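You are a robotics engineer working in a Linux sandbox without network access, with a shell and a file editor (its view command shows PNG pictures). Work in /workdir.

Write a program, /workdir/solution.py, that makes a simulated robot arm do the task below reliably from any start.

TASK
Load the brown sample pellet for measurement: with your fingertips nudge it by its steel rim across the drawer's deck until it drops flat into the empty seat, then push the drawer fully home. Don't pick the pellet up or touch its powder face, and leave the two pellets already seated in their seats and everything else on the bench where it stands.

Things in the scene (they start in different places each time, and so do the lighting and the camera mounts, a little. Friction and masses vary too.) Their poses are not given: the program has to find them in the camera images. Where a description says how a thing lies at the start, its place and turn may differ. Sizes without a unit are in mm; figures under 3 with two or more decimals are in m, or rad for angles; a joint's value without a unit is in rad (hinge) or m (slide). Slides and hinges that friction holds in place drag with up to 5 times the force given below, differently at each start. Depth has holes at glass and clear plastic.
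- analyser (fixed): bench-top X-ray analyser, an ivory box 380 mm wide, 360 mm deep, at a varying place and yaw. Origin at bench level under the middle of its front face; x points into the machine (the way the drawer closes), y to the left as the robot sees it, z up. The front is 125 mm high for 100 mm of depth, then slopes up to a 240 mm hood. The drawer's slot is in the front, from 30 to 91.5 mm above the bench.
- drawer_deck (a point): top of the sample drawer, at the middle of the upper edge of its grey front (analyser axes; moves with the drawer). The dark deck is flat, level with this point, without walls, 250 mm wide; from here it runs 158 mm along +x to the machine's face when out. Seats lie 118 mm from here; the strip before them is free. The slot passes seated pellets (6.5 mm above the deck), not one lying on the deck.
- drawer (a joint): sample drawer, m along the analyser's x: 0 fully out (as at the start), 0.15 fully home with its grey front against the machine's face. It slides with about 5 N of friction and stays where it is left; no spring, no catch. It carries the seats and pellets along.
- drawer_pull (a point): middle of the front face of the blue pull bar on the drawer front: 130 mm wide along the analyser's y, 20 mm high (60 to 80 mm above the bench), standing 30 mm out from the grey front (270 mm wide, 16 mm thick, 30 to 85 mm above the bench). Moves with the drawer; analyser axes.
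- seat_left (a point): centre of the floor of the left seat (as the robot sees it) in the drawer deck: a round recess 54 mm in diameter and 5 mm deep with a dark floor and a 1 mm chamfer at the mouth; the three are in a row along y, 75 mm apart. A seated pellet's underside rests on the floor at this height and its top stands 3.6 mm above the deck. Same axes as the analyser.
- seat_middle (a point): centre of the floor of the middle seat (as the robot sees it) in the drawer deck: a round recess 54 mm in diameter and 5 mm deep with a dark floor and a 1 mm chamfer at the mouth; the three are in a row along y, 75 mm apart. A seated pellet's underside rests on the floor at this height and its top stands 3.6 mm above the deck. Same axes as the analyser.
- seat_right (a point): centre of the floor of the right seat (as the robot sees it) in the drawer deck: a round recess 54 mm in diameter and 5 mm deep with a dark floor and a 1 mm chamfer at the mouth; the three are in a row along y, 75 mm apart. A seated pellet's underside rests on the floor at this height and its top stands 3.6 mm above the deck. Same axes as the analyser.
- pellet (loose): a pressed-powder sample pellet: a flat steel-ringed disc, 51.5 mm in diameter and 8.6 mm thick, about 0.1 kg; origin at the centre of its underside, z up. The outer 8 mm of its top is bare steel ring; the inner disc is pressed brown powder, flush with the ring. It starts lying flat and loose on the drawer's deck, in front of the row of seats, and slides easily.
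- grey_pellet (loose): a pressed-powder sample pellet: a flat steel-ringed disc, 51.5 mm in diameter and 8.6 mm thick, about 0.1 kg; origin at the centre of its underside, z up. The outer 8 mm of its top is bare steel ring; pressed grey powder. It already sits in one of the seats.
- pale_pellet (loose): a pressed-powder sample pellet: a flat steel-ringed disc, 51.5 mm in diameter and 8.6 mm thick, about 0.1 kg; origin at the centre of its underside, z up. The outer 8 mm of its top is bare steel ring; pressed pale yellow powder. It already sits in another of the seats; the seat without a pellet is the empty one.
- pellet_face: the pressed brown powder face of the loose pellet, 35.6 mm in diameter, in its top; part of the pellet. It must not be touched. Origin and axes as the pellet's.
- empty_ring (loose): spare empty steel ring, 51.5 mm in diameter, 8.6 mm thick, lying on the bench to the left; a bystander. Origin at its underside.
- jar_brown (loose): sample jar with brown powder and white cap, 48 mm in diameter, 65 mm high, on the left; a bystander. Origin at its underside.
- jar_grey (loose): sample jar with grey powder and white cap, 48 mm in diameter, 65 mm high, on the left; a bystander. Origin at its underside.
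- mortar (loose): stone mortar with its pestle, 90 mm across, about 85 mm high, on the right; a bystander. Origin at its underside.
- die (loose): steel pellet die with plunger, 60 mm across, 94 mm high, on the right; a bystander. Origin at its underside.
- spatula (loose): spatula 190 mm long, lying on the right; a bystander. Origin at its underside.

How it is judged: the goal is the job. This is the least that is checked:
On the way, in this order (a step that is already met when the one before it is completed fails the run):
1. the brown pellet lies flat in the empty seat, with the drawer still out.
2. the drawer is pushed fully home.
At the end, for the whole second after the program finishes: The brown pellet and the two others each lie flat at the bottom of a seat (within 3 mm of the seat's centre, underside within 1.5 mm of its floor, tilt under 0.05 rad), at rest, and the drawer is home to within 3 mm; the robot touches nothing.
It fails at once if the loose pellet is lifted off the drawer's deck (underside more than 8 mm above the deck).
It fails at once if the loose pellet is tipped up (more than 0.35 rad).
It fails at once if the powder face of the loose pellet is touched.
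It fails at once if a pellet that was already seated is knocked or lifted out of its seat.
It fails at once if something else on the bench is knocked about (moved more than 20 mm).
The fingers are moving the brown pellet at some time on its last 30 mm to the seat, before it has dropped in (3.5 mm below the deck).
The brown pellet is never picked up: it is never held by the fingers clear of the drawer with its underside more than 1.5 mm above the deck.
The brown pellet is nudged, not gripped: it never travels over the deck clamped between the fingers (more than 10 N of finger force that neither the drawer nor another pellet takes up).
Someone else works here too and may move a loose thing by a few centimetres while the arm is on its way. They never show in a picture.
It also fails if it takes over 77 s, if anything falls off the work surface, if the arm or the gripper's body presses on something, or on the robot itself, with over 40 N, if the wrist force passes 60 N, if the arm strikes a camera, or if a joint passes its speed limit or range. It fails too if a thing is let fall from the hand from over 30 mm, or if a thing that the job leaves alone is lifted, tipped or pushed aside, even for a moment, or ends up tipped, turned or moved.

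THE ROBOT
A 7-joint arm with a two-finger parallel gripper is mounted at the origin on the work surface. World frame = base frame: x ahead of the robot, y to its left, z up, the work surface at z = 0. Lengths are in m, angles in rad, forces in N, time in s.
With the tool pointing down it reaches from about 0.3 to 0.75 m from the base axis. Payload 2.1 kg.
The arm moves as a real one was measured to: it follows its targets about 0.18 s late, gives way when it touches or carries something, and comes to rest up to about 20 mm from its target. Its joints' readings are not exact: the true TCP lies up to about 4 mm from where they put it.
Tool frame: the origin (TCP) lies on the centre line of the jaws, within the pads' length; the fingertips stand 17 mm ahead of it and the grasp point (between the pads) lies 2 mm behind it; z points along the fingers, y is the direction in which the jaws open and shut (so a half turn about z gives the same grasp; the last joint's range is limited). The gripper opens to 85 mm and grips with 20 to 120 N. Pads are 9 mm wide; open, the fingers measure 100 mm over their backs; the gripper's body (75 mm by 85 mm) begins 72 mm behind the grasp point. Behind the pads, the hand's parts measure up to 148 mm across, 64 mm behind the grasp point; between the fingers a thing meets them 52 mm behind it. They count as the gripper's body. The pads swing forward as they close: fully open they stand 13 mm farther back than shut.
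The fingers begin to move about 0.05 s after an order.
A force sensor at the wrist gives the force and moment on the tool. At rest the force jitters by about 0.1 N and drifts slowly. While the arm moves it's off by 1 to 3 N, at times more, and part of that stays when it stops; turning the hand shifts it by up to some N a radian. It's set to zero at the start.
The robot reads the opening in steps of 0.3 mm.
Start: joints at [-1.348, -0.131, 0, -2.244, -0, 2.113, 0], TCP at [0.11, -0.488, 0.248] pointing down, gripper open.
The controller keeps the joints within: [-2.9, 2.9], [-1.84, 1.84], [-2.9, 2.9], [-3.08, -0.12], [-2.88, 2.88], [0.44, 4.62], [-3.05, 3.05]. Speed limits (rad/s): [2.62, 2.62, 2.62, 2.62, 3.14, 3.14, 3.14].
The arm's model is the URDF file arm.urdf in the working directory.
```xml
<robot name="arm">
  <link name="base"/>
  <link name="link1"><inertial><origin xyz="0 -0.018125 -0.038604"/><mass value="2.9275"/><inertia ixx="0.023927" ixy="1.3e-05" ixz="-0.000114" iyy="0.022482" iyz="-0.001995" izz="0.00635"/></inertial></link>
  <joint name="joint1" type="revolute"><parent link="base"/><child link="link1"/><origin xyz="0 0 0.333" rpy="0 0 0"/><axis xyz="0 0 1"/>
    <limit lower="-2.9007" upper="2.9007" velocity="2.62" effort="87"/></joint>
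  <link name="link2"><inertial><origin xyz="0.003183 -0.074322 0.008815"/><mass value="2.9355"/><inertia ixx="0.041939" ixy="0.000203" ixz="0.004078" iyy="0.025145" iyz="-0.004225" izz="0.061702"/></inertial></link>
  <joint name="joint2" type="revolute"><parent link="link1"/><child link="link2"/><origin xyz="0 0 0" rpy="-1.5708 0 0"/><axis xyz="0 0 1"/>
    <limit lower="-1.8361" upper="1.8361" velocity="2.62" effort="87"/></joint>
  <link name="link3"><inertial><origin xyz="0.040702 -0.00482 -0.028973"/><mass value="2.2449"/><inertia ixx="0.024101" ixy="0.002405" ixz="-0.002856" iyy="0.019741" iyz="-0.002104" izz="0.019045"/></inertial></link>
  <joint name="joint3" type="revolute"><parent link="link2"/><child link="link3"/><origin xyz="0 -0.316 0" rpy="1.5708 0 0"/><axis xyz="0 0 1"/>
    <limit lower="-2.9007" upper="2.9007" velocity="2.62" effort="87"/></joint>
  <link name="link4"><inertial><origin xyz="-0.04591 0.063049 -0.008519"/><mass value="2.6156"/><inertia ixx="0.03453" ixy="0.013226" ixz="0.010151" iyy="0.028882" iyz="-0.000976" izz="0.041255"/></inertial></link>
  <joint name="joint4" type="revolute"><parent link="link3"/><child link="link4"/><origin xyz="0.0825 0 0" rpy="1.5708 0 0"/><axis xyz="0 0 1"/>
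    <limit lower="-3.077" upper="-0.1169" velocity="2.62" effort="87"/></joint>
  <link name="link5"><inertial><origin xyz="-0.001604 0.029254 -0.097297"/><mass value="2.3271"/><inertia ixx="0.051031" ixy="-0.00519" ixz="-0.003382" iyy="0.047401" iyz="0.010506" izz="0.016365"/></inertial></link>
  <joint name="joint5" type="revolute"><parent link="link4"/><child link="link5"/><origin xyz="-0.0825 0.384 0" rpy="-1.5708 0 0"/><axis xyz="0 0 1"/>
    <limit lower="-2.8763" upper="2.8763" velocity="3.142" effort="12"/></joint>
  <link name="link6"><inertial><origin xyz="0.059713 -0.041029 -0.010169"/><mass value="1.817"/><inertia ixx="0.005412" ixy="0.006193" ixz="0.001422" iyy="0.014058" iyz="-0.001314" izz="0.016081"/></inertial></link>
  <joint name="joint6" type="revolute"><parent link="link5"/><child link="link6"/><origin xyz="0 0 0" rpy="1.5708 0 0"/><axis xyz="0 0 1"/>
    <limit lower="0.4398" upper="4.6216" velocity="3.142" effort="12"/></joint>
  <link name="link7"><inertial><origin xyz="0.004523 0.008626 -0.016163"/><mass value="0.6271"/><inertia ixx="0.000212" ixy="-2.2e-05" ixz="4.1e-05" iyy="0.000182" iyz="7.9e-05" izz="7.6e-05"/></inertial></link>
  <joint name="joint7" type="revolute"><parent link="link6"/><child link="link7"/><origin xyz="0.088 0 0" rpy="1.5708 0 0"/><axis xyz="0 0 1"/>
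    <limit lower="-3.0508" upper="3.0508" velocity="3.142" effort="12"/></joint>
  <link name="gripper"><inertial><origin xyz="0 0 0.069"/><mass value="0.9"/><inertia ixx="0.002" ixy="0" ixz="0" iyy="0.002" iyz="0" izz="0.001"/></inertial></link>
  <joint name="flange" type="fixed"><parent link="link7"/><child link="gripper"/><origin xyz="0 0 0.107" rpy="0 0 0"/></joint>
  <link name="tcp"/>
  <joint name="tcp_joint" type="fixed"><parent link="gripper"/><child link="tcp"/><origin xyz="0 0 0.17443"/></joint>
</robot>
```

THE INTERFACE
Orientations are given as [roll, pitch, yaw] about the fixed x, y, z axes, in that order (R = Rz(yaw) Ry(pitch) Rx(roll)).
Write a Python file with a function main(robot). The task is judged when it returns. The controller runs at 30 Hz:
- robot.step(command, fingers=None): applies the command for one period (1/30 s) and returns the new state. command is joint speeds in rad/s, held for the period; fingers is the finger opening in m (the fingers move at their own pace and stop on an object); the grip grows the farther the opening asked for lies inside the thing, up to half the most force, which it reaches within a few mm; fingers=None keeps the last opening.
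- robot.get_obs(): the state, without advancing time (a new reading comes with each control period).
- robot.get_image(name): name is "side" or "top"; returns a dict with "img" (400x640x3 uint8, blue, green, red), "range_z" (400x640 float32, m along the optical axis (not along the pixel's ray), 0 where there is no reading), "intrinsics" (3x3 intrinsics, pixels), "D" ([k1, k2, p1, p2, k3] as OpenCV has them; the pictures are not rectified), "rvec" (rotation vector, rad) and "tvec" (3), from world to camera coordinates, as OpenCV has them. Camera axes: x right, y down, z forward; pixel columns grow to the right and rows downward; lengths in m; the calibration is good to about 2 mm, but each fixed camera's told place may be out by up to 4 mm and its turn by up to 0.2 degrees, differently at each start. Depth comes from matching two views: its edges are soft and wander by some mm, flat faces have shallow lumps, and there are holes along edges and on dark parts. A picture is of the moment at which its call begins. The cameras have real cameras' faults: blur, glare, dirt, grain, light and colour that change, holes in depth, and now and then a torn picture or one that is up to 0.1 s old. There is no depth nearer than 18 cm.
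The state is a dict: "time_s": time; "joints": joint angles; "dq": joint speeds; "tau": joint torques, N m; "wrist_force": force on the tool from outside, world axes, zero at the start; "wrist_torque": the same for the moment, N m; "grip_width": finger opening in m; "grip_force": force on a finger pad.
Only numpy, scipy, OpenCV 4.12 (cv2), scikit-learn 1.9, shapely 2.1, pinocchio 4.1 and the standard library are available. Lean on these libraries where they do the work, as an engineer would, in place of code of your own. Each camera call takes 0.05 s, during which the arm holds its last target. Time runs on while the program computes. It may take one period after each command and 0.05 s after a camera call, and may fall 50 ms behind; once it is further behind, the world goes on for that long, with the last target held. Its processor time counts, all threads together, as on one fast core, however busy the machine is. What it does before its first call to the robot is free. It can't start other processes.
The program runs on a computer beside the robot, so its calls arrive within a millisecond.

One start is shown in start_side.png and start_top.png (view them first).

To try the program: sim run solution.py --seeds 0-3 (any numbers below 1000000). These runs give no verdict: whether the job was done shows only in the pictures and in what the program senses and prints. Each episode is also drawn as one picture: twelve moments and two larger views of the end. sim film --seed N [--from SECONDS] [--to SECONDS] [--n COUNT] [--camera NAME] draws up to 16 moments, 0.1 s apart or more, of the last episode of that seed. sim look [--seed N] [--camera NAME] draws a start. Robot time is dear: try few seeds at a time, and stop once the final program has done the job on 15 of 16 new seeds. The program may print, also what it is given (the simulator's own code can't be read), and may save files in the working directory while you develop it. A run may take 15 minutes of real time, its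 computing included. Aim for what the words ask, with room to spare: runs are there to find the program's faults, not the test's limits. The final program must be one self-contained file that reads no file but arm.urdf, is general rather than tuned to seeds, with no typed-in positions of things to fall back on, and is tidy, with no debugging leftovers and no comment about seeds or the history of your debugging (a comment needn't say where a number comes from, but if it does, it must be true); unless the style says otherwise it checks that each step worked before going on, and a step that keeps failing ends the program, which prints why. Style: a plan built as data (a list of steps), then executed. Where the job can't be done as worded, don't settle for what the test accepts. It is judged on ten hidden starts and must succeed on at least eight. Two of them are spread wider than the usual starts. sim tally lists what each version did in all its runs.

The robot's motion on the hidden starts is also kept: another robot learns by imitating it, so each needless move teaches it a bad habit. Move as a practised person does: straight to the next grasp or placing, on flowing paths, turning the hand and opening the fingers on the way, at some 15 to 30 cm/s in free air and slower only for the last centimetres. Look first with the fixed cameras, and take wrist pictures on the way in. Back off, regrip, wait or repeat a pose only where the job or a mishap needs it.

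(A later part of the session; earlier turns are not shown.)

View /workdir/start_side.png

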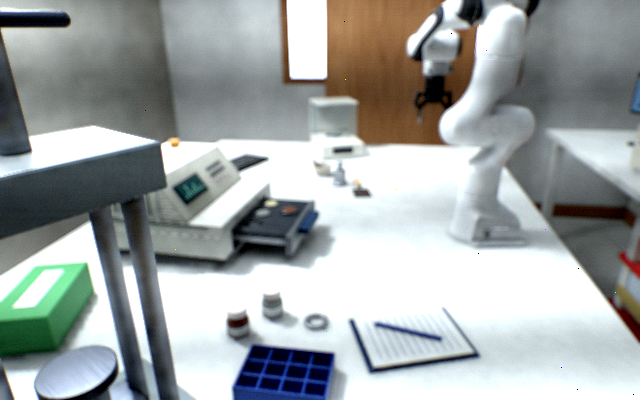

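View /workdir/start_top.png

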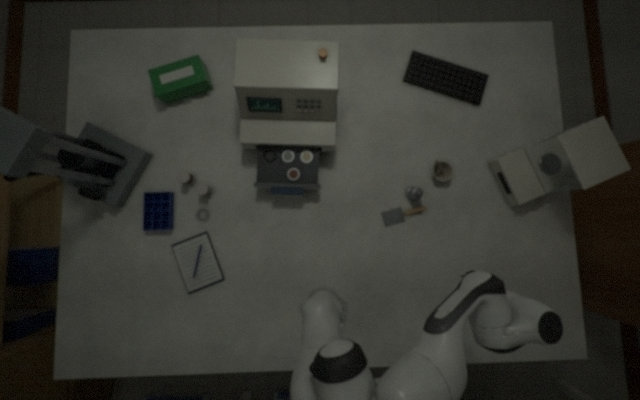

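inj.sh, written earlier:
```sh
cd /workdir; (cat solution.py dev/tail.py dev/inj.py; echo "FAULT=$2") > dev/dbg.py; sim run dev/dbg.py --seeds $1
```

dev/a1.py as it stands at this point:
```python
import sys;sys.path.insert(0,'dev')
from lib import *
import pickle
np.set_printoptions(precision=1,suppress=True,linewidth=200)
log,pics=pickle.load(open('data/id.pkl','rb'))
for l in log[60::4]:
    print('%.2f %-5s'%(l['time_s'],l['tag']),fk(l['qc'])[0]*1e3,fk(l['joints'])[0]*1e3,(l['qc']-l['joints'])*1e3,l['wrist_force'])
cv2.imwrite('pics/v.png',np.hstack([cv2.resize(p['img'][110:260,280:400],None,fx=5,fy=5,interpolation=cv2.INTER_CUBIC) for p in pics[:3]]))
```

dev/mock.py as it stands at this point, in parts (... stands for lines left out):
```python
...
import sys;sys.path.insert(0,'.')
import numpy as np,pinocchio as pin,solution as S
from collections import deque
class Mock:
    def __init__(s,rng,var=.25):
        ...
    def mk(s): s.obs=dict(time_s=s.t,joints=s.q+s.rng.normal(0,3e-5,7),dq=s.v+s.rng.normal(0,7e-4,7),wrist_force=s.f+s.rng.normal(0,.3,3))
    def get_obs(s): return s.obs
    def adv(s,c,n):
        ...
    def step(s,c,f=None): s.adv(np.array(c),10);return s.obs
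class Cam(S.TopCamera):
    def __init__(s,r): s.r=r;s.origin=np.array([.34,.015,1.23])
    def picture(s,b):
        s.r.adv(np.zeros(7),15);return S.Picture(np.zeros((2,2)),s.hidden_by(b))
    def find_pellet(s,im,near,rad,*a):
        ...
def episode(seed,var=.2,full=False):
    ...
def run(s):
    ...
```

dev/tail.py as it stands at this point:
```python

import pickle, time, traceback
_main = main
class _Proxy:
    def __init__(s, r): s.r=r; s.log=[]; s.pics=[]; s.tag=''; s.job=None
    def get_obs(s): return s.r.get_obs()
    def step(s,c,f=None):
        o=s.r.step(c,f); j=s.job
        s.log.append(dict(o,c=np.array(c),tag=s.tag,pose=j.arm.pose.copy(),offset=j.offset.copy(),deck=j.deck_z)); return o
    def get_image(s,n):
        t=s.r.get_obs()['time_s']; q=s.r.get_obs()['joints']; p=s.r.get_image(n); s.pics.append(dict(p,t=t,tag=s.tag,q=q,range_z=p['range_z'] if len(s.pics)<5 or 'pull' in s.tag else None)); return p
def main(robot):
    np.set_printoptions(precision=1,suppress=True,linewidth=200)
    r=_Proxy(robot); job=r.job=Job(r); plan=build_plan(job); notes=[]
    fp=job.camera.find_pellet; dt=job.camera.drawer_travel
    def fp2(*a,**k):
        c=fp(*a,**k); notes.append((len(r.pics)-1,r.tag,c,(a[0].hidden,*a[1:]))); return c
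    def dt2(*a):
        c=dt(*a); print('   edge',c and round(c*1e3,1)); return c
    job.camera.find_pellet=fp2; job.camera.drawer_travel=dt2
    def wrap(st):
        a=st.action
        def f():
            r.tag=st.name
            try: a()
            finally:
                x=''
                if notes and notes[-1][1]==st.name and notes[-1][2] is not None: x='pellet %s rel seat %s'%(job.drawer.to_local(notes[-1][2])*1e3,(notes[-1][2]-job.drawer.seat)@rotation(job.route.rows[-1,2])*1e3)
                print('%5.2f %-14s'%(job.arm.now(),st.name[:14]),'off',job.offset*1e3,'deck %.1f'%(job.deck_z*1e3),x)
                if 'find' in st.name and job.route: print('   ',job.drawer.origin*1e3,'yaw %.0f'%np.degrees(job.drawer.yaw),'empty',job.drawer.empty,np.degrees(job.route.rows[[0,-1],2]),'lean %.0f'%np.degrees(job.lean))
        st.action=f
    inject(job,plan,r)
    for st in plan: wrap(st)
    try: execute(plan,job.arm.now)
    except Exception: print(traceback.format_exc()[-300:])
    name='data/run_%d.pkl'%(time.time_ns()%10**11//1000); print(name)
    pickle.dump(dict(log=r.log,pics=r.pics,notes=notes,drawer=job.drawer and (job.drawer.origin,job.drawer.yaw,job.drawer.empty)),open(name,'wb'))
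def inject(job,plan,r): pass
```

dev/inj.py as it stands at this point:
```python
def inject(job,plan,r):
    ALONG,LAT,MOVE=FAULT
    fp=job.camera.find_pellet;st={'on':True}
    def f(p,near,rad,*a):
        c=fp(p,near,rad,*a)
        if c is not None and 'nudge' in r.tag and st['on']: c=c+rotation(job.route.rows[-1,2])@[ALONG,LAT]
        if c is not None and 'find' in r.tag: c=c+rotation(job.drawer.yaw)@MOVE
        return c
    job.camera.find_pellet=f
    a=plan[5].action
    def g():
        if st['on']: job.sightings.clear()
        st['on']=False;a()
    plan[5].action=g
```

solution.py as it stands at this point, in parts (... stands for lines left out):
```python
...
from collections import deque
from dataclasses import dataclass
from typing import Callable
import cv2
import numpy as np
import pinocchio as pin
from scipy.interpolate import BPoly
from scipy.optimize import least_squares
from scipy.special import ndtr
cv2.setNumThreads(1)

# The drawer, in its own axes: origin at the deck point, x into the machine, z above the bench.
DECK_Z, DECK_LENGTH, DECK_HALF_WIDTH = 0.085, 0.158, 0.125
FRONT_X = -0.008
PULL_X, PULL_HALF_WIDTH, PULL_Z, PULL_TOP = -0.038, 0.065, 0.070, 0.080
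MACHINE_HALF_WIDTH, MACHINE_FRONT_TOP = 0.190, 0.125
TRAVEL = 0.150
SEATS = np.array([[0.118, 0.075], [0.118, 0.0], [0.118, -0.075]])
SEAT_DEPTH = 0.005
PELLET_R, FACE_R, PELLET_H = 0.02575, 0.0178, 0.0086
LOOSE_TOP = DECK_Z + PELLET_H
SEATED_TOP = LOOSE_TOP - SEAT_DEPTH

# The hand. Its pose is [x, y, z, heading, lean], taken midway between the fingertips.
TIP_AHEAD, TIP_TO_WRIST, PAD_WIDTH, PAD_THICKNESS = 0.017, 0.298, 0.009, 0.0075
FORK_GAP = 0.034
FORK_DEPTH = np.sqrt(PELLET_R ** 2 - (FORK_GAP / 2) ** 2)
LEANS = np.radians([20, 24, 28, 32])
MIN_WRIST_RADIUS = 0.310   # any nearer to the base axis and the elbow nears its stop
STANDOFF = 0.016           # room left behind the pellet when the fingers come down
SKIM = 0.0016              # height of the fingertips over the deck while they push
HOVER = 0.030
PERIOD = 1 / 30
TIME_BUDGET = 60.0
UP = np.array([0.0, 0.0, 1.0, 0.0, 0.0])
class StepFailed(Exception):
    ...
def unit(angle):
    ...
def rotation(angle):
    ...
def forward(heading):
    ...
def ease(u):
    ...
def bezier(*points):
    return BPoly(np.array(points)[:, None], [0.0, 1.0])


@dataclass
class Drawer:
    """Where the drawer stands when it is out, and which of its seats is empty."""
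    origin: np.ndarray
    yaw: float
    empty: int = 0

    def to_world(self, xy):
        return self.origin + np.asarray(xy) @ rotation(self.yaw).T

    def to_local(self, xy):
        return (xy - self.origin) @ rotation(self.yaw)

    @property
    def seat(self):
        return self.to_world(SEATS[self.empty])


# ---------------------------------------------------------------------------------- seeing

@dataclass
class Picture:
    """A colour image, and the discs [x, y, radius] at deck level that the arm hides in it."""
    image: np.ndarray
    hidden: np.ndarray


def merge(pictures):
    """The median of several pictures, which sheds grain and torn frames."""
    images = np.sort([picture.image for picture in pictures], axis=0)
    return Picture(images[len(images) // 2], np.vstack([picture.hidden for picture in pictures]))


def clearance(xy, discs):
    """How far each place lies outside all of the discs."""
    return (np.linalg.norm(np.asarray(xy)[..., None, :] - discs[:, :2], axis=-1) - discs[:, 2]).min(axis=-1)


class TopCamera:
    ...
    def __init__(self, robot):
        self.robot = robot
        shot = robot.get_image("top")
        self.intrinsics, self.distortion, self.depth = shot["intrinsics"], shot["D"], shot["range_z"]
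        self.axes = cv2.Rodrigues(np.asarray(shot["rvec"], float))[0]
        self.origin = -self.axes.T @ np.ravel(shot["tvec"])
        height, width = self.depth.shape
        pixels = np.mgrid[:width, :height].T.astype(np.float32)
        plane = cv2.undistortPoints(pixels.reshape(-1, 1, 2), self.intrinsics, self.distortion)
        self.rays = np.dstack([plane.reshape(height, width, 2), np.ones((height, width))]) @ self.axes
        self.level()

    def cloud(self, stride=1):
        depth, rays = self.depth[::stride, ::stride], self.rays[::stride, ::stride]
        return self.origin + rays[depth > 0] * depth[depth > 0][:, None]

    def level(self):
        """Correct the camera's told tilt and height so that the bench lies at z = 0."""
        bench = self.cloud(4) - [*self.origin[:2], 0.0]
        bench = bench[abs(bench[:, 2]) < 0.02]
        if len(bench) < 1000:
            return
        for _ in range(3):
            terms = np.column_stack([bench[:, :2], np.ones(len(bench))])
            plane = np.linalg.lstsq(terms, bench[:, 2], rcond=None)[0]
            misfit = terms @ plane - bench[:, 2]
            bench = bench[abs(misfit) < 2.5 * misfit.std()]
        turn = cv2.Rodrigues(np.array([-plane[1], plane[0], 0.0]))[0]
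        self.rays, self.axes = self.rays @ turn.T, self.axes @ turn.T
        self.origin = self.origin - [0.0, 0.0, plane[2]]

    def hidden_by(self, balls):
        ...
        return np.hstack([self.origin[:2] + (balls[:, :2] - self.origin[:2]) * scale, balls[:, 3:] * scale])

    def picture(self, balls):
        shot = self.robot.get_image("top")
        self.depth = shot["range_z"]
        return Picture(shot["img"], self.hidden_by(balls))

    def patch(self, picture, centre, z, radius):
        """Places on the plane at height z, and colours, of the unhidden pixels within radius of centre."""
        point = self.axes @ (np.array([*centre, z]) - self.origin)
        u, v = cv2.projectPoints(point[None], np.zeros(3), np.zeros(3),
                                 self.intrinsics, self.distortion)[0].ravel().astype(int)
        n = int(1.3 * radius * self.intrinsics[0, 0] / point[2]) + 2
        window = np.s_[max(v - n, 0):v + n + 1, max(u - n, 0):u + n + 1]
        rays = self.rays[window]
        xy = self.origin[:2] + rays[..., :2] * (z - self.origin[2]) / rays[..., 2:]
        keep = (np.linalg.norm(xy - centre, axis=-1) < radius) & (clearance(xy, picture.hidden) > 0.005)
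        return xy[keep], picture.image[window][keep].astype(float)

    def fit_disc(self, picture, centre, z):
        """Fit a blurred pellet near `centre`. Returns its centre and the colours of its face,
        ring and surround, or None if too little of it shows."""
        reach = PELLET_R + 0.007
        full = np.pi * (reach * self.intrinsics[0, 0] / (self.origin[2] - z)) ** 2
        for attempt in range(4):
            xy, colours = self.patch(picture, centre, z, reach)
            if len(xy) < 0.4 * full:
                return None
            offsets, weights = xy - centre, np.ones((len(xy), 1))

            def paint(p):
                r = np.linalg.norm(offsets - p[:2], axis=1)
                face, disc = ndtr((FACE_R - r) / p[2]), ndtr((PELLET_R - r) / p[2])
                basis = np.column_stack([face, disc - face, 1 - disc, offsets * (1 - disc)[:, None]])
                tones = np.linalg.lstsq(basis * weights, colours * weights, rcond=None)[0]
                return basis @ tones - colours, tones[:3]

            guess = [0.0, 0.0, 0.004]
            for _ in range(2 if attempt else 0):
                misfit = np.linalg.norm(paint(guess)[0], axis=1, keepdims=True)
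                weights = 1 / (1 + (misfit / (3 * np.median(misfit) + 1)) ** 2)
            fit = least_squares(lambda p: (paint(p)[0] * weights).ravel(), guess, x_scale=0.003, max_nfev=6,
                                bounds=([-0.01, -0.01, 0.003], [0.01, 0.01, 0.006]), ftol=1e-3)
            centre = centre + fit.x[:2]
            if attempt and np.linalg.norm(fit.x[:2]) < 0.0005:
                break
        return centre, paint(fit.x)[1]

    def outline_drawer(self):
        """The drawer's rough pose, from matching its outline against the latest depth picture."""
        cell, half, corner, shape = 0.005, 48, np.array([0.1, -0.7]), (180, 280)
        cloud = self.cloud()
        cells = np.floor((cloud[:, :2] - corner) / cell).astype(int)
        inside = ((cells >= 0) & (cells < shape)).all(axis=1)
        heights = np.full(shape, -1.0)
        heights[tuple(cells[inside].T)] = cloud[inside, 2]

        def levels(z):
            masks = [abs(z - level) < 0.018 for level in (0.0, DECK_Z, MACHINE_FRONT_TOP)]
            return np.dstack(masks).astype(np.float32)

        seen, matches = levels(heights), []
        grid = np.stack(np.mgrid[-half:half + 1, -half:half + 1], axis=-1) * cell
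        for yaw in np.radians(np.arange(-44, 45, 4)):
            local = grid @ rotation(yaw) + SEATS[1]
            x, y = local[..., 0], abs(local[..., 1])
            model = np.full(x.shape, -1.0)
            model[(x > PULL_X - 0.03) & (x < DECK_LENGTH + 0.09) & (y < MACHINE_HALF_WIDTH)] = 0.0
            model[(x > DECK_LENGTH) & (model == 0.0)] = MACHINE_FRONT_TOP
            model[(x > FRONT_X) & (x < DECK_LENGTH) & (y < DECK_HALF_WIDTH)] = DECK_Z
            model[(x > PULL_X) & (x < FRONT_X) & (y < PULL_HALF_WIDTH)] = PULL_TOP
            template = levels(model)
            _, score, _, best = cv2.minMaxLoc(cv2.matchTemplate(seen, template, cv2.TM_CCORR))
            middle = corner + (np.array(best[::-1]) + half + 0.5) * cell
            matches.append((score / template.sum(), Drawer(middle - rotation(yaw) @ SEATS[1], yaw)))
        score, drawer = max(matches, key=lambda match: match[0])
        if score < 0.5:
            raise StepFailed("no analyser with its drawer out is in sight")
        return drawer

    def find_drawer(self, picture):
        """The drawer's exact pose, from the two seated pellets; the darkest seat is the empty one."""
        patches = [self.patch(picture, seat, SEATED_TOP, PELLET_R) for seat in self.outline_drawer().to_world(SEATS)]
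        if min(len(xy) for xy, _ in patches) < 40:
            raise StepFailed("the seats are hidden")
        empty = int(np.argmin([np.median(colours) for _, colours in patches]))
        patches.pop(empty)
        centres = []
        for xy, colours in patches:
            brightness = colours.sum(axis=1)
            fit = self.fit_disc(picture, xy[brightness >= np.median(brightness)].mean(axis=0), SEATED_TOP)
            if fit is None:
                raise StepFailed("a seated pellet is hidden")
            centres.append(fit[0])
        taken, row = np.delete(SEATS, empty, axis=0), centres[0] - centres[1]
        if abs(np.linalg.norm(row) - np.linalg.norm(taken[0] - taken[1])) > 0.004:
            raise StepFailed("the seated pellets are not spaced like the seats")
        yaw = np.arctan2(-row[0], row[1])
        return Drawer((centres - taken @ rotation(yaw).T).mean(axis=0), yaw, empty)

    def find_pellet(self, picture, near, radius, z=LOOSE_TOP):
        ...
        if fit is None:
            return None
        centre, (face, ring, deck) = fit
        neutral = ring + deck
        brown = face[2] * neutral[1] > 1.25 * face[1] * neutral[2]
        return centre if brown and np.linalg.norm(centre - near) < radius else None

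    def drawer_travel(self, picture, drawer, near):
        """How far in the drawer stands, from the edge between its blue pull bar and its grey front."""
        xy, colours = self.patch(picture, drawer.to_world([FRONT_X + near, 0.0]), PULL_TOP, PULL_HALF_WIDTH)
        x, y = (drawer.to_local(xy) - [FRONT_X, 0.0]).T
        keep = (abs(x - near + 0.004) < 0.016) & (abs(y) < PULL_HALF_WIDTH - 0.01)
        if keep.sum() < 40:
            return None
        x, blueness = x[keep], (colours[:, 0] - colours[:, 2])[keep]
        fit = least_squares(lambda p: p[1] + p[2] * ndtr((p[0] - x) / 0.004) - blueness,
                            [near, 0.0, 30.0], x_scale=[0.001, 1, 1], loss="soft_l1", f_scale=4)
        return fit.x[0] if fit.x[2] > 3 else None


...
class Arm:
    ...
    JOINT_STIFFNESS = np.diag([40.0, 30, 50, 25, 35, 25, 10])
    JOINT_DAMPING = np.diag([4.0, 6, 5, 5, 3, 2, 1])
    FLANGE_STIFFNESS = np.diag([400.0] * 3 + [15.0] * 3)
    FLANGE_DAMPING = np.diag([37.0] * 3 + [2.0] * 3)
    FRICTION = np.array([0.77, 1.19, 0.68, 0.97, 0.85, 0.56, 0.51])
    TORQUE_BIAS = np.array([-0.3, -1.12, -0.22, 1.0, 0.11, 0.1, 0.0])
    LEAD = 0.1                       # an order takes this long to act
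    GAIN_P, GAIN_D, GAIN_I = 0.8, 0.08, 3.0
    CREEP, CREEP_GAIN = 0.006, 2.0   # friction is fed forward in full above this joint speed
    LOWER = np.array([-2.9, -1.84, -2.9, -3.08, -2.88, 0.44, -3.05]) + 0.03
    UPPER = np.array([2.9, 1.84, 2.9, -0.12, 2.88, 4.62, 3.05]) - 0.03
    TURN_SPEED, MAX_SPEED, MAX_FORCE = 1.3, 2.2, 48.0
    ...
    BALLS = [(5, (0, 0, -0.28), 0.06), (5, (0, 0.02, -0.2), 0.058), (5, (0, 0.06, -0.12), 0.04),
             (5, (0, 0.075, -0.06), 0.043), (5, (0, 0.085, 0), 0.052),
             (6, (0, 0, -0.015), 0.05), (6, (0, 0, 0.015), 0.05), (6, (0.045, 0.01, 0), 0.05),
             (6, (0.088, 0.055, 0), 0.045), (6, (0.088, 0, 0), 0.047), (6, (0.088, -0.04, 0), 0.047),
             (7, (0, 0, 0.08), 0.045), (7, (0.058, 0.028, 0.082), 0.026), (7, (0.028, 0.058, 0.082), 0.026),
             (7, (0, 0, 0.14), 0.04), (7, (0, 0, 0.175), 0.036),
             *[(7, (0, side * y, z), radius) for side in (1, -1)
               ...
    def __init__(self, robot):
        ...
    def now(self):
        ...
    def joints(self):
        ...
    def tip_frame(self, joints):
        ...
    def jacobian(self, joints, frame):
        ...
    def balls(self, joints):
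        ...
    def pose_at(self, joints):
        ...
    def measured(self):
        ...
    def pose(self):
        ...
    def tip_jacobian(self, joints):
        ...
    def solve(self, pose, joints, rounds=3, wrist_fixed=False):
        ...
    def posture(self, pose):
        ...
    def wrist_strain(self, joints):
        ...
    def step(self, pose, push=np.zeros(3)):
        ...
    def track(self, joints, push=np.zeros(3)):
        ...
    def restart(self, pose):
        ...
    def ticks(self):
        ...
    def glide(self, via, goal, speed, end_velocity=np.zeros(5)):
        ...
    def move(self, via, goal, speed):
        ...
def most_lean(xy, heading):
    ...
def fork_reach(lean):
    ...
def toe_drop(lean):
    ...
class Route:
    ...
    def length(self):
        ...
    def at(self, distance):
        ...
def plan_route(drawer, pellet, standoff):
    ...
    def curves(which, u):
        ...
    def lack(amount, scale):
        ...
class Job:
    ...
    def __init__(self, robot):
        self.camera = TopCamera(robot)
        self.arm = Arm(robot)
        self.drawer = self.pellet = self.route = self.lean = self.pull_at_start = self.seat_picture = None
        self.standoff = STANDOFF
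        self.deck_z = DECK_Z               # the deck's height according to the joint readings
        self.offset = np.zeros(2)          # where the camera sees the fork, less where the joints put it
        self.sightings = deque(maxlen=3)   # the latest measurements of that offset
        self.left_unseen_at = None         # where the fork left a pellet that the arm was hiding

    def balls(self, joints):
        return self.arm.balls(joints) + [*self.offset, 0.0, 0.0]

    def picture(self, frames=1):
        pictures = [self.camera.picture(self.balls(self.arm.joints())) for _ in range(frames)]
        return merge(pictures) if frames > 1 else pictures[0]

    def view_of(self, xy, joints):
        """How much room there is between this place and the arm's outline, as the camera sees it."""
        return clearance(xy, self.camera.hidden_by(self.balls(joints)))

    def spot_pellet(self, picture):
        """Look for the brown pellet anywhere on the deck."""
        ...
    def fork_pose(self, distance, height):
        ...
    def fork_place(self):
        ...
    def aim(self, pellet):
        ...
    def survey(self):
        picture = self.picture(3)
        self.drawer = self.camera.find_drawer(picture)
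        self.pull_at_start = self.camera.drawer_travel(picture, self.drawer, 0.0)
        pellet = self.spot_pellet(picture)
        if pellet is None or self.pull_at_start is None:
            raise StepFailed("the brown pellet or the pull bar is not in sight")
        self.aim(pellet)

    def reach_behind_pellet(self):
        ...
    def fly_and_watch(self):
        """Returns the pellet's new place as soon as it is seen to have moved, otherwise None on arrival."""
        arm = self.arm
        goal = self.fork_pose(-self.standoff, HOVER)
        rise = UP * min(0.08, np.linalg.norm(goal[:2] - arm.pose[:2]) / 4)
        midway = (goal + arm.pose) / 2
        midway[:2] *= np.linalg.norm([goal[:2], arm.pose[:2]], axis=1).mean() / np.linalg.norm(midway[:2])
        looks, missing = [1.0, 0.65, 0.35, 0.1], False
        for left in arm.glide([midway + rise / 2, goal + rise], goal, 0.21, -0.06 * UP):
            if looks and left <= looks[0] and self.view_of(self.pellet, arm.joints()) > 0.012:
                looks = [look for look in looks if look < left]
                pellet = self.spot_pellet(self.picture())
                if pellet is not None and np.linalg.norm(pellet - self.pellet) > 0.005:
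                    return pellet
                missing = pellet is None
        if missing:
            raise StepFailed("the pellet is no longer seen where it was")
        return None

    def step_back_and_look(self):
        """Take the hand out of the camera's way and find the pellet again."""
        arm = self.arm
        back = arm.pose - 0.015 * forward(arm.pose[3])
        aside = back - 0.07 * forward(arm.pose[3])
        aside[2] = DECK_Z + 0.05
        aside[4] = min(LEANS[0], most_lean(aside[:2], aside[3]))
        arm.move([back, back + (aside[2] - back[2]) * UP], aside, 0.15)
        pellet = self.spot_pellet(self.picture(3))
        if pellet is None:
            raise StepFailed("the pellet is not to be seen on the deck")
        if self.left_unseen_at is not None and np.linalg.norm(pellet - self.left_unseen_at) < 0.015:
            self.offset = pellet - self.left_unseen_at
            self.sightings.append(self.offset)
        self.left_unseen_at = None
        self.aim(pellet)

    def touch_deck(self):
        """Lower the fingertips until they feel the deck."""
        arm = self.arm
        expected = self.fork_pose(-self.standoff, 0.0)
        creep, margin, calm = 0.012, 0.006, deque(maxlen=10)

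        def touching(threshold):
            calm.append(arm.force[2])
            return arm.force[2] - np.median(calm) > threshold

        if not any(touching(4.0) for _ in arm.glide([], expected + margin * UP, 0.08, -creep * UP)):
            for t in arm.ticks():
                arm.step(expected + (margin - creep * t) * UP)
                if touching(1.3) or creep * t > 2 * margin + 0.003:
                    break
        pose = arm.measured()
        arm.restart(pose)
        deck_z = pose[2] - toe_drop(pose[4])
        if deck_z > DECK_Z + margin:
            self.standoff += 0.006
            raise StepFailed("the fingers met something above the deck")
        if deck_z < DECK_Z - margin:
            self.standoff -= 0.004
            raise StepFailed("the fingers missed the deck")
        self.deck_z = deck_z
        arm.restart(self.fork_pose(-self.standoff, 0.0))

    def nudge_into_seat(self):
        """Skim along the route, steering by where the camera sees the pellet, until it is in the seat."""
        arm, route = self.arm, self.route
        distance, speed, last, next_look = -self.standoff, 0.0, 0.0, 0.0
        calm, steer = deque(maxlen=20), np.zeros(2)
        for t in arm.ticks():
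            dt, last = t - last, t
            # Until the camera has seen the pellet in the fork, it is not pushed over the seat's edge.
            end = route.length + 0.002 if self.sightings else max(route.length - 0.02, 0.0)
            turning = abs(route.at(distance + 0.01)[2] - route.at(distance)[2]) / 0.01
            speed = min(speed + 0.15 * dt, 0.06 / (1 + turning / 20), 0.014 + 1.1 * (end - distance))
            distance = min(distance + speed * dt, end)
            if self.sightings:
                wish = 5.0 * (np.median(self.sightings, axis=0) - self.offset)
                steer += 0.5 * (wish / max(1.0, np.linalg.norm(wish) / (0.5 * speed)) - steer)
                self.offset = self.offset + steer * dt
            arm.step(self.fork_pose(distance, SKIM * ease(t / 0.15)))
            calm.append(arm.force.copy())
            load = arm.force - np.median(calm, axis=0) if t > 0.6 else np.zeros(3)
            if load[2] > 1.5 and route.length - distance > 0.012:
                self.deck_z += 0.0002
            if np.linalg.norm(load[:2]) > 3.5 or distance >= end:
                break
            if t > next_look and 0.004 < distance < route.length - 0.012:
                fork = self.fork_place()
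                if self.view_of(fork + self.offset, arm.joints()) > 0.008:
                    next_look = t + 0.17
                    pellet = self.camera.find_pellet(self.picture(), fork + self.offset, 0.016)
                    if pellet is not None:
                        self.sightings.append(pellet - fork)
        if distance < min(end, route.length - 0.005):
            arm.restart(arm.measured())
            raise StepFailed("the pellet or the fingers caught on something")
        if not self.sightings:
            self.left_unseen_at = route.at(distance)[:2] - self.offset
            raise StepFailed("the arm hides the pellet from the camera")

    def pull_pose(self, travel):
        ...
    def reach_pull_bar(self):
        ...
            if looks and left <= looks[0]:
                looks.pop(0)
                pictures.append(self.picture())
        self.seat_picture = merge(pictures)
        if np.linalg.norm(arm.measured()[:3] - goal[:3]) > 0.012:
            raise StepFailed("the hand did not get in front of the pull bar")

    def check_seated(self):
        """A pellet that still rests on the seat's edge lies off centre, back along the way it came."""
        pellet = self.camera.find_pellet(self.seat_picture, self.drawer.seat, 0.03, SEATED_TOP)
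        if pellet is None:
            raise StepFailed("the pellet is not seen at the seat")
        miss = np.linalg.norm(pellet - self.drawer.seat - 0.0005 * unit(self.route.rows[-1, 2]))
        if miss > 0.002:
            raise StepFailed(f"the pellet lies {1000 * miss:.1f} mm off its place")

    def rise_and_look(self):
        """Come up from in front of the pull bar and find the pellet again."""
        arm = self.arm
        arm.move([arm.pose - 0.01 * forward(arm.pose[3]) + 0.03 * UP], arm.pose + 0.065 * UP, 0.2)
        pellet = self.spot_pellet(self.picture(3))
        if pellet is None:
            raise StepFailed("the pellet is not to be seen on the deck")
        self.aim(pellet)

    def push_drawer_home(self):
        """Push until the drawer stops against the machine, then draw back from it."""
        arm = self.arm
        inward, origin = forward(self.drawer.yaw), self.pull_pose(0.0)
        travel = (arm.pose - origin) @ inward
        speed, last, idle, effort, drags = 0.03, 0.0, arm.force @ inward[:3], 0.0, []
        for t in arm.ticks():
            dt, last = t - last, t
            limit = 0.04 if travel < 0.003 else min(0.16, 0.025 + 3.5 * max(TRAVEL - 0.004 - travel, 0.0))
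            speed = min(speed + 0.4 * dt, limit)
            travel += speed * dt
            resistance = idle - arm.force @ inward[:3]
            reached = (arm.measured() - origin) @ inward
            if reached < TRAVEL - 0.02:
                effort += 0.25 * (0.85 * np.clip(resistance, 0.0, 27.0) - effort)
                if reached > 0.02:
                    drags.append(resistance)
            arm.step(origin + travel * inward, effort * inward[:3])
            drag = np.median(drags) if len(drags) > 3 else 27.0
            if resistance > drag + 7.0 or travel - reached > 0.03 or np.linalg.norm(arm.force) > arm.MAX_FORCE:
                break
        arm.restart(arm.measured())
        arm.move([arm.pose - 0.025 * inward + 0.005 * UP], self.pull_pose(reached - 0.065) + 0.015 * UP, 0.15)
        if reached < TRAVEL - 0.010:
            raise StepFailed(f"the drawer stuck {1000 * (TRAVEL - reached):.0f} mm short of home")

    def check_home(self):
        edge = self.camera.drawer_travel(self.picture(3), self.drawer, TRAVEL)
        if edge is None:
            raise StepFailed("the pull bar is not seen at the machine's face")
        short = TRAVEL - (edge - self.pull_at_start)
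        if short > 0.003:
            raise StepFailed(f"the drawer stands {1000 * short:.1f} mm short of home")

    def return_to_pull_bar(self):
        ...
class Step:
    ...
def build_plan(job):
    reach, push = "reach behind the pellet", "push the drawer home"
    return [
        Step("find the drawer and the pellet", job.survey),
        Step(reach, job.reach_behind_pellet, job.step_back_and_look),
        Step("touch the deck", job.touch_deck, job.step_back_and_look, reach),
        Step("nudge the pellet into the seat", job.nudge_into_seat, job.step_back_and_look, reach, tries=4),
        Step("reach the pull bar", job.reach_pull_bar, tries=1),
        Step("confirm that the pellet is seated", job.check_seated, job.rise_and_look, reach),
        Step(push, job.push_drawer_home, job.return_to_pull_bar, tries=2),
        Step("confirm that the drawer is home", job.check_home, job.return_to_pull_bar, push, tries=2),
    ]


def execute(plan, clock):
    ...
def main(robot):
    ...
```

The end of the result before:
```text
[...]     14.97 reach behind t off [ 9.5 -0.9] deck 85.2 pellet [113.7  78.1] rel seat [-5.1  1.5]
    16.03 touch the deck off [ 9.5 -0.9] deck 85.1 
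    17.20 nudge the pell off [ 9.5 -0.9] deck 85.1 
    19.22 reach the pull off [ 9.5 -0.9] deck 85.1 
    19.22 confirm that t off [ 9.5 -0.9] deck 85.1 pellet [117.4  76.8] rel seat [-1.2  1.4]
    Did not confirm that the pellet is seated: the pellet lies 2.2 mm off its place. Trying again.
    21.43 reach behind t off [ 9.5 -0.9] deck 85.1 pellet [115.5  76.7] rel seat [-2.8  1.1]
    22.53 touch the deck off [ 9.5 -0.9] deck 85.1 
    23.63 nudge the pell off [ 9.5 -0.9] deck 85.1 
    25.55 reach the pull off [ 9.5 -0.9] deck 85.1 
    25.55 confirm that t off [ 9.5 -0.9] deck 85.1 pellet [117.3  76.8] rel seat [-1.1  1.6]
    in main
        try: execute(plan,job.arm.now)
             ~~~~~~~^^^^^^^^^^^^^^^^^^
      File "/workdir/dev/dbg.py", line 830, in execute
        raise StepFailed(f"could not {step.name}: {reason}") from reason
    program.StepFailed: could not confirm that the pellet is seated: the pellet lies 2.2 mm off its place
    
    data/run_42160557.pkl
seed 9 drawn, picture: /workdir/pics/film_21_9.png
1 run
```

```bash
cd /workdir; cat > dev/t4.py <<'E'
import sys;sys.path.insert(0,'.')
import solution as S,pickle,glob,time,numpy as np,cv2
np.set_printoptions(precision=1,suppress=True,linewidth=220)
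class R:
    def __init__(s,p):s.p=p;s.i=0
    def get_image(s,n):s.i+=1;return s.p[s.i-1]
    def get_obs(s):return dict(joints=s.p[s.i]['q'],time_s=0)
ims=[]
for f in sys.argv[1:]:
    d=pickle.load(open(f,'rb'));r=R(d['pics']+d['pics'][-1:]);j=S.Job(r);j.survey();c=j.camera;dr=j.drawer;print(f,dr.empty)
    k=[i for i,x in enumerate(d['pics']) if x['tag']=='reach the pull bar']
    for g in [[1,2,3]]+[k[i:i+3] for i in range(0,len(k),3)]:
        Z=np.array([d['pics'][i]['range_z'] for i in g]);Z[Z==0]=np.nan;H=c.origin[2]+c.rays[...,2]*np.nanmean(Z,0);o=[]
        for s in dr.to_world(S.SEATS):
            xy,h=c.patch(S.Picture(H,np.array([[9,9,0.]])),s,S.SEATED_TOP,.021);m=np.isfinite(h)
            kk=np.linalg.lstsq(np.c_[np.ones(m.sum()),(xy[m]-s)@S.rotation(dr.yaw)*.05/1],h[m],rcond=None)[0];o.append(kk*[1e3,2.5,2.5])
        print('   ',*o)
        im=np.mean([d['pics'][i]['img'] for i in g],0);X,Y=np.meshgrid(.17-np.arange(200)*.0005,.125-np.arange(500)*.0005,indexing='ij')
        P=(np.dstack([dr.to_world(np.dstack([X,Y])),X*0+.0886])-c.origin)@c.axes.T;uv=(P[...,:2]/P[...,2:]*c.intrinsics[0,0]+c.intrinsics[:2,2]).astype('f4')
        a=cv2.remap(im.astype('f4'),uv,None,cv2.INTER_CUBIC);hh=cv2.remap(np.nan_to_num(H).astype('f4'),uv,None,cv2.INTER_LINEAR)
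        ims.append(np.hstack([np.clip(a*220/np.percentile(a,98),0,255).astype('u1'),cv2.applyColorMap(np.clip((hh-.078)/.018*255,0,255).astype('u1'),cv2.COLORMAP_JET)]))
    L=[l for l in d['log'] if 'push' in l['tag']]
    if L:
        x=np.array([dr.to_local(j.arm.pose_at(l['joints'])[:2])[0] for l in L]);F=np.array([-l['wrist_force'][:2]@S.unit(dr.yaw) for l in L]);i=np.argmax(F>F[0]+3)
        print('   tactile travel %.1f'%((x.max()-x[i])*1e3),F[::3])
cv2.imwrite('pics/v.png',np.vstack(ims))
E
python3 dev/t4.py data/run_84962401.pkl data/run_4814182.pkl data/run_42160557.pkl 2>&1 | grep -v Warn
```

View /workdir/pics/v.png

```text
  Z=np.array([d['pics'][i]['range_z'] for i in g]);Z[Z==0]=np.nan;H=c.origin[2]+c.rays[...,2]*np.nanmean(Z,0);o=[]
data/run_84962401.pkl 1
    [88.9  3.1  1.7] [80.5 -3.8  1.9] [89.9 -1.7  3.7]
    [89.   1.2  2.5] [88.8 -4.7  3.5] [90.1  1.2  1.2]
   tactile travel 151.5 [ 0.8  2.7  3.4  3.1 10.4 10.9 11.3 11.1  9.2  8.4 10.1  9.3  9.3  8.3  8.1  8.4  8.3  8.6  9.   8.8  8.5 12.7 15.5 18.7 15.8  1.6  1.3  3.3  3.   3.2]
data/run_4814182.pkl 0
    [80.7 -3.7 -0.2] [87.9 -2.4 -0.2] [88.3  1.8 -0.8]
    [88.2 -2.5 -1.2] [87.2 -4.1  0.8] [88.8 -0.3  0.5]
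   tactile travel 151.1 [ 1.7  3.6  3.9  6.8 14.3 16.5 17.1 15.8 15.  14.4 15.  15.7 15.6 13.8 13.7 13.7 14.7 15.2 16.3 17.5 21.  24.7 11.   2.7  3.   3.3  4.4  4.8]
data/run_42160557.pkl 0
    [79.5 -3.1 -2. ] [89.7  0.8 -4.7] [87.9 -0.2  2.8]
    [ 90.2 -11.6   3.6] [88.5  3.4 -7. ] [87.2 -1.4 -0.8]
    [89.2 -9.8  3.6] [89.   0.8 -6.2] [87.4  2.5 -1.3]
    [90.2 -9.7  3.7] [89.1  1.4 -5.7] [87.8  0.8  1.5]
```

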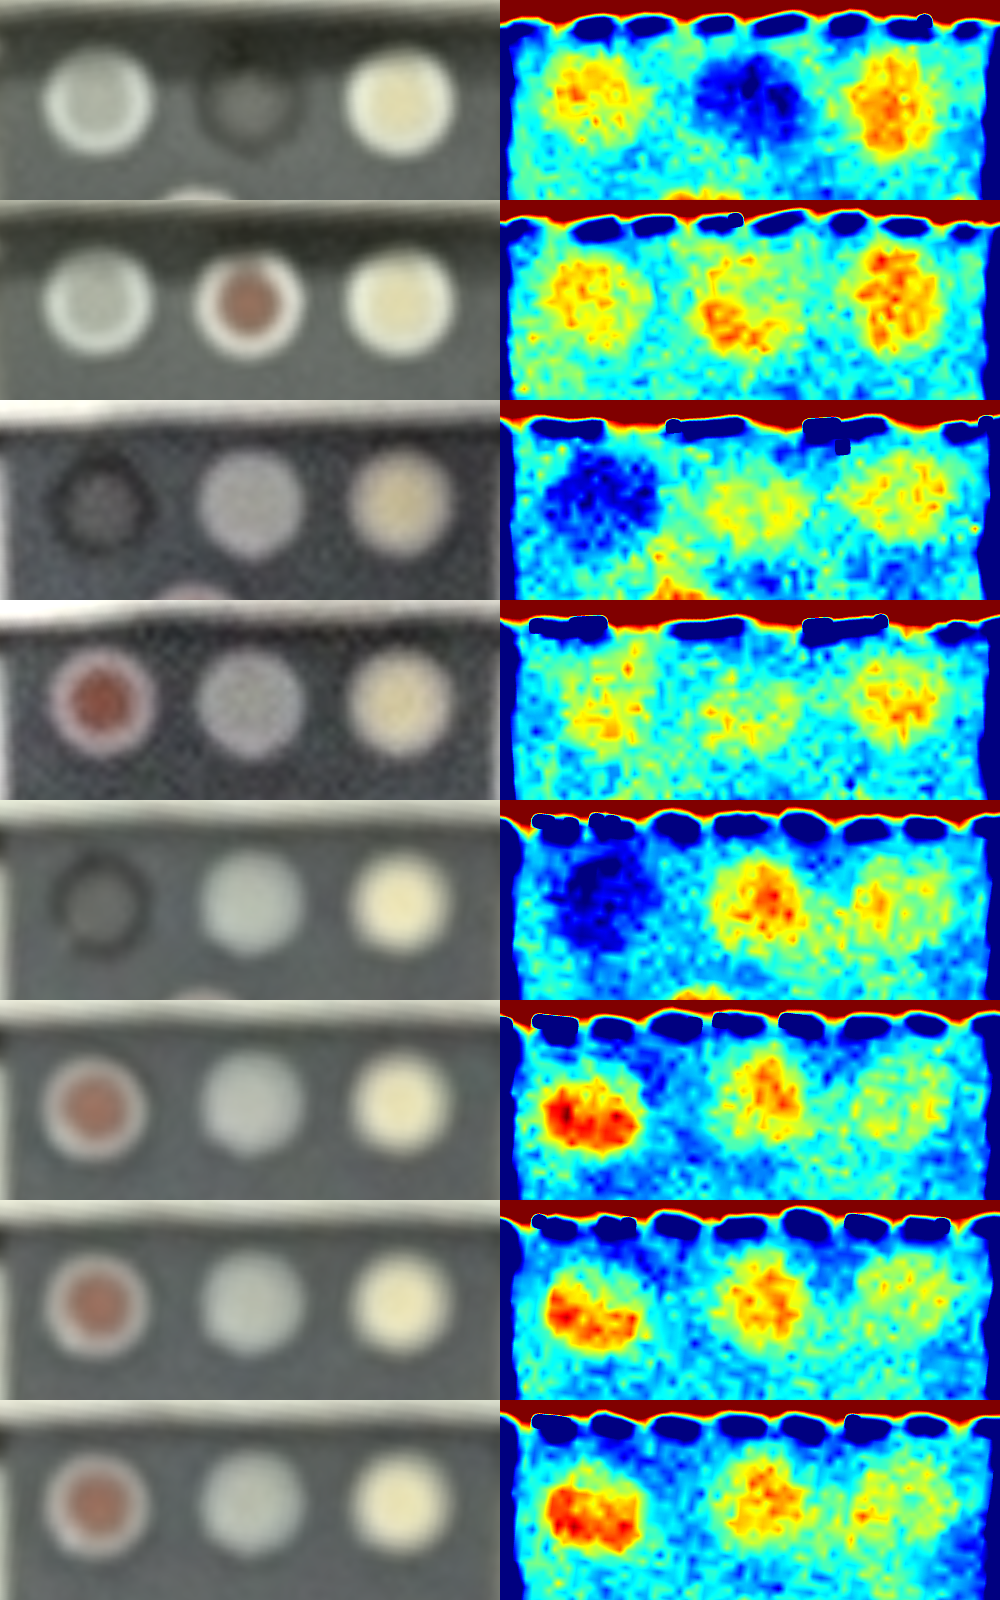

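```bash
cd /workdir; python3 - <<'E'
s=open('solution.py').read()
def rep(a,b,n=1):
    global s
    assert s.count(a)>=1,a
    s=s.replace(a,b)
def between(a,b,new):
    global s
    i=s.index(a);j=s.index(b,i);s=s[:i]+new+s[j:]
between('    """A colour image, and the discs',"def clearance(",'''    """A colour and a depth image, and the discs [x, y, radius] at deck level that the arm hides in them."""
    image: np.ndarray
    depth: np.ndarray
    hidden: np.ndarray


def merge(a, b, c):
    """The median of three pictures, which sheds grain and torn frames."""
    def median(x, y, z):
        return np.maximum(np.minimum(x, y), np.minimum(np.maximum(x, y), z))

    return Picture(median(a.image, b.image, c.image), median(a.depth, b.depth, c.depth),
                   np.vstack([a.hidden, b.hidden, c.hidden]))


''')
rep('self.intrinsics, self.distortion, self.depth = shot["intrinsics"], shot["D"], shot["range_z"]','self.intrinsics, self.distortion = shot["intrinsics"], shot["D"]')
rep("height, width = self.depth.shape",'height, width = shot["range_z"].shape')
rep("        self.level()",'        self.level(shot["range_z"])')
rep("""    def cloud(self, stride=1):
        depth, rays = self.depth[::stride""","""    def cloud(self, depth, stride=1):
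        depth, rays = depth[::stride""")
rep("def level(self):","def level(self, depth):")
rep("self.cloud(4)","self.cloud(depth, 4)")
rep("""        self.depth = shot["range_z"]
        return Picture(shot["img"], self.hidden_by(balls))""","""        return Picture(shot["img"], shot["range_z"], self.hidden_by(balls))""")
between("    def patch(","        point = self.axes",'''    def pixels(self, picture, centre, z, radius):
        """Places on the plane at height z, and indices, of the unhidden pixels within radius of centre."""
''')
between("        window = np.s_[max(v - n","    def fit_disc",'''        top, left = max(v - n, 0), max(u - n, 0)
        rays = self.rays[top:v + n + 1, left:u + n + 1]
        xy = self.origin[:2] + rays[..., :2] * (z - self.origin[2]) / rays[..., 2:]
        rows, columns = np.nonzero((np.linalg.norm(xy - centre, axis=-1) < radius)
                                   & (clearance(xy, picture.hidden) > 0.005))
        return xy[rows, columns], (rows + top, columns + left)

    def patch(self, picture, centre, z, radius):
        """The places and colours of those pixels."""
        xy, index = self.pixels(picture, centre, z, radius)
        return xy, picture.image[index].astype(float)

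''')
rep("""    def outline_drawer(self):
        \"\"\"The drawer's rough pose, from matching its outline against the latest depth picture.\"\"\"""","""    def outline_drawer(self, picture):
        \"\"\"The drawer's rough pose, from matching its outline against the depth image.\"\"\"""")
rep("cloud = self.cloud()","cloud = self.cloud(picture.depth)")
rep("        patches = [self.patch(picture, seat, SEATED_TOP, PELLET_R) for seat in self.outline_drawer().to_world(SEATS)]","        rough = self.outline_drawer(picture)\n        patches = [self.patch(picture, seat, SEATED_TOP, PELLET_R) for seat in rough.to_world(SEATS)]")
rep("    def drawer_travel(",'''    def rise_in_seat(self, before, after, seat):
        """How far the pellet's higher side stands above the seat's floor, or None where depth has holes.
        Comparing with the picture of the empty seat cancels the lumps in the depth images."""
        xy, index = self.pixels(after, seat, SEATED_TOP, PELLET_R - 0.005)
        floor, top = (self.origin[2] + self.rays[index][:, 2] * picture.depth[index] for picture in (before, after))
        rise = top - np.where(before.depth[index] > 0, floor, DECK_Z - SEAT_DEPTH)
        seen = abs(rise - PELLET_H) < 0.015
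        if seen.sum() < 40:
            return None
        terms = np.column_stack([xy - seat, np.ones(len(xy))])
        plane = np.linalg.lstsq(terms[seen], rise[seen], rcond=None)[0]
        return (terms[seen] @ plane).max()

    def drawer_travel(''')
between("        self.drawer = self.pellet = self.route","        self.standoff = STANDOFF","""        self.drawer = self.pellet = self.route = self.lean = None
        self.first_picture = self.seat_picture = self.pull_at_start = None
""")
rep("        self.left_unseen_at = None         # where the fork left a pellet that the arm was hiding","        self.left_at = None                # where the joints say that the fork left the pellet")
between("    def picture(self, frames=1):","    def view_of",'''    def picture(self):
        return self.camera.picture(self.balls(self.arm.joints()))

    def steady_picture(self):
        return merge(self.picture(), self.picture(), self.picture())

''')
rep("        picture = self.picture(3)\n","        self.first_picture = picture = self.steady_picture()\n")
rep("self.camera.drawer_travel(self.picture(3)","self.camera.drawer_travel(self.steady_picture()")
rep("merge(pictures)","merge(*pictures)")
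between("        pellet = self.spot_pellet(self.picture(3))\n","    def touch_deck",'''        self.look_again()

    def look_again(self):
        """Aim anew; a pellet that lies near where the fork left it also shows how far off the fork was."""
        pellet = self.spot_pellet(self.steady_picture())
        if pellet is None:
            raise StepFailed("the pellet is not to be seen on the deck")
        if self.left_at is not None and np.linalg.norm(pellet - self.left_at - self.offset) < 0.012:
            self.offset = pellet - self.left_at
            self.sightings.extend([self.offset] * 2)
        self.left_at = None
        self.aim(pellet)

''')
between("        pellet = self.spot_pellet(self.picture(3))\n","    def push_drawer_home","        self.look_again()\n\n")
rep("""        if not self.sightings:
            self.left_unseen_at = route.at(distance)[:2] - self.offset
""","""        self.left_at = route.at(min(distance, route.length))[:2] - self.offset
        if not self.sightings:
""")
between("    def check_seated","    def rise_and_look",'''    def check_seated(self):
        seat = self.drawer.seat
        pellet = self.camera.find_pellet(self.seat_picture, seat, 0.03, SEATED_TOP)
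        if pellet is None:
            raise StepFailed("the pellet is not seen at the seat")
        miss = np.linalg.norm(pellet - seat)
        rise = self.camera.rise_in_seat(self.first_picture, self.seat_picture, seat)
        if miss > (0.002 if rise is None else 0.0035):
            raise StepFailed(f"the pellet lies {1000 * miss:.1f} mm off the seat's centre")
        if rise is not None and rise > PELLET_H + 0.003:
            raise StepFailed("the pellet rests on the seat's edge")

''')
between("        for t in arm.ticks():\n            dt, last = t - last, t\n            limit = 0.04","        arm.restart(arm.measured())\n        arm.move([arm.pose - 0.025",'''        for t in arm.ticks():
            dt, last = t - last, t
            resistance = idle - arm.force @ inward[:3]
            reached = (arm.measured() - origin) @ inward
            limit = 0.04 if reached < 0.002 else min(0.16, 0.025 + 3.5 * max(TRAVEL - 0.004 - travel, 0.0))
            speed = min(speed + 0.4 * dt, limit)
            travel += speed * dt
            if reached < TRAVEL - 0.02:
                effort += 0.25 * (0.85 * np.clip(resistance, 0.0, MOST_DRAG) - effort)
                if reached > 0.02:
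                    drags.append(resistance)
            arm.step(origin + travel * inward, effort * inward[:3])
            drag = np.median(drags) if len(drags) > 3 else MOST_DRAG
            stopped = resistance > drag + (7.0 if reached > TRAVEL - 0.01 else 12.0) or travel - reached > 0.04
            if stopped or np.linalg.norm(arm.force) > arm.MAX_FORCE:
                break
''')
rep("TRAVEL = 0.150\n","TRAVEL, MOST_DRAG = 0.150, 25.0\n")
rep("if reached < TRAVEL - 0.010:","if reached < TRAVEL - 0.006:")
rep("short > 0.003:","short > 0.005:")
rep("""    def check_home(self):
""","""    def check_home(self):
        \"\"\"Make sure that what stopped the drawer was the machine's face, and that it has stayed there.\"\"\"
""")
rep("""                looks = [look for look in looks if look < left]
                pellet = self.spot_pellet(self.picture())
""","""                looks = [look for look in looks if look < left]
                pellet = self.spot_pellet(self.picture())
""")
rep("        if missing:\n            raise StepFailed(\"the pellet is no longer seen where it was\")\n        return None","""        if missing:
            pellet = self.spot_pellet(self.picture())
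            if pellet is None:
                raise StepFailed("the pellet is no longer seen where it was")
            if np.linalg.norm(pellet - self.pellet) > 0.005:
                return pellet
        return None""")
open('solution.py','w').write(s)
m=open('dev/mock.py').read()
m=m.replace("S.Picture(np.zeros((2,2)),","S.Picture(np.zeros((2,2)),np.zeros((2,2)),")
open('dev/mock.py','w').write(m)
t=open('dev/tail.py').read()
t=t.replace("    def wrap(st):","""    ri=job.camera.rise_in_seat
    def ri2(*a):
        c=ri(*a); print('   rise',c and round(c*1e3,1)); return c
    job.camera.rise_in_seat=ri2
    def wrap(st):""")
open('dev/tail.py','w').write(t)
t=open('dev/inj.py').read().replace("        if st['on']: job.sightings.clear()\n","")
open('dev/inj.py','w').write(t)
E
cat > dev/m4.py <<'E'
import sys;sys.path.insert(0,'dev')
from mock import *
def go(a):
    seed,fr=a
    o,r,j=episode(seed,full=True);u=np.r_[S.unit(j.drawer.yaw),0];p0=j.pull_pose(0)[:3]@u+.001;st={'x':0.,'v':0.}
    def ext(p,v):
        pen=p@u-p0-st['x']
        if pen<0:return np.zeros(3)
        f=pen*1.5e4
        if f>fr and st['x']<.15: st['x']=min(.15,st['x']+(f-fr)/1.5e4);f=(p@u-p0-st['x'])*1.5e4
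        return -u*max(f+20*(v@u),0)
    r.ext=ext;n=len(r.log);e=''
    try:j.push_drawer_home()
    except S.StepFailed as x:e=x
    L=r.log[n:];z=[l[1][2] for l in L if l[4].any()];sp=[np.linalg.norm(b[1]-a[1])/(b[0]-a[0]) for a,b in zip(L,L[1:])]
    return seed,fr,round(st['x'],4),'F %.0f t %.1f z %.1f %.1f v %.2f'%(max(np.linalg.norm(l[4]) for l in L),L[-1][0]-L[0][0],min(z)*1e3,max(z)*1e3,max(sp)),e
from multiprocessing import Pool
for l in Pool(4).map(go,[(s,f) for s in(1,24,38,30) for f in(4,15,27)]):print(*l)
E
OMP_NUM_THREADS=1 python3 dev/m4.py; bash dev/inj.sh 9 "(0,-0.005,[0,0])"
```

```text
1 4 0.15 F 18 t 3.0 z 61.9 69.2 v 0.19 
1 15 0.15 F 28 t 3.2 z 61.7 69.2 v 0.20 
1 27 0.15 F 41 t 3.2 z 59.2 69.0 v 0.24 
24 4 0.15 F 18 t 3.1 z 61.4 69.5 v 0.20 
24 15 0.15 F 29 t 3.2 z 60.9 69.6 v 0.21 
24 27 0.15 F 41 t 3.3 z 57.3 69.0 v 0.21 
38 4 0.15 F 18 t 3.2 z 62.3 69.3 v 0.21 
38 15 0.15 F 29 t 3.3 z 61.3 69.4 v 0.21 
38 27 0.15 F 41 t 3.3 z 59.3 69.0 v 0.22 
30 4 0.15 F 18 t 3.1 z 61.9 69.4 v 0.20 
30 15 0.15 F 29 t 3.3 z 61.2 69.5 v 0.22 
30 27 0.15 F 42 t 3.4 z 57.6 69.0 v 0.22 
seed 9: ran (19.66 s, 0.16 s of it while the program computed)
  peaks (forces smoothed over 0.04 s; joint_speed as a share of its limit): {'wrist_N': 23.52, 'joint_speed': 0.66}
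  printed:
       edge -1.4
     0.36 find the drawe off [0. 0.] deck 85.0 pellet [47.6 23.9] rel seat [-85.6 -15.1]
        [550.7 -38.6] yaw 6 empty 0 [42.3 32.3] lean 24
     3.81 reach behind t off [0. 0.] deck 85.0 pellet [46.8 24.1] rel seat [-86.3 -14.6]
     4.88 touch the deck off [0. 0.] deck 85.1 
     7.42 nudge the pell off [ 4.  -1.3] deck 85.1 pellet [98.8 68.6] rel seat [-20.1   2.7]
     8.81 reach the pull off [ 4.  -1.3] deck 85.1 
       rise 16.7
     8.81 confirm that t off [ 4.  -1.3] deck 85.1 pellet [115.8  78. ] rel seat [-0.7  3.6]
    Did not confirm that the pellet is seated: the pellet lies 3.7 mm off the seat's centre. Trying again.
    11.06 reach behind t off [0.1 1.3] deck 85.1 pellet [113.6  78.1] rel seat [-5.2  1.4]
    12.12 touch the deck off [0.1 1.3] deck 85.2 
    13.29 nudge the pell off [0.1 1.3] deck 85.2 
    15.28 reach the pull off [0.1 1.3] deck 85.2 
       rise 8.6
    15.28 confirm that t off [0.1 1.3] deck 85.2 pellet [119.7  73.8] rel seat [ 2.  -0.6]
    18.21 push the drawe off [0.1 1.3] deck 85.2 
       edge 148.5
    18.36 confirm that t off [0.1 1.3] deck 85.2 
    data/run_45780540.pkl
seed 9 drawn, picture: /workdir/pics/film_22_9.png
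1 run
```

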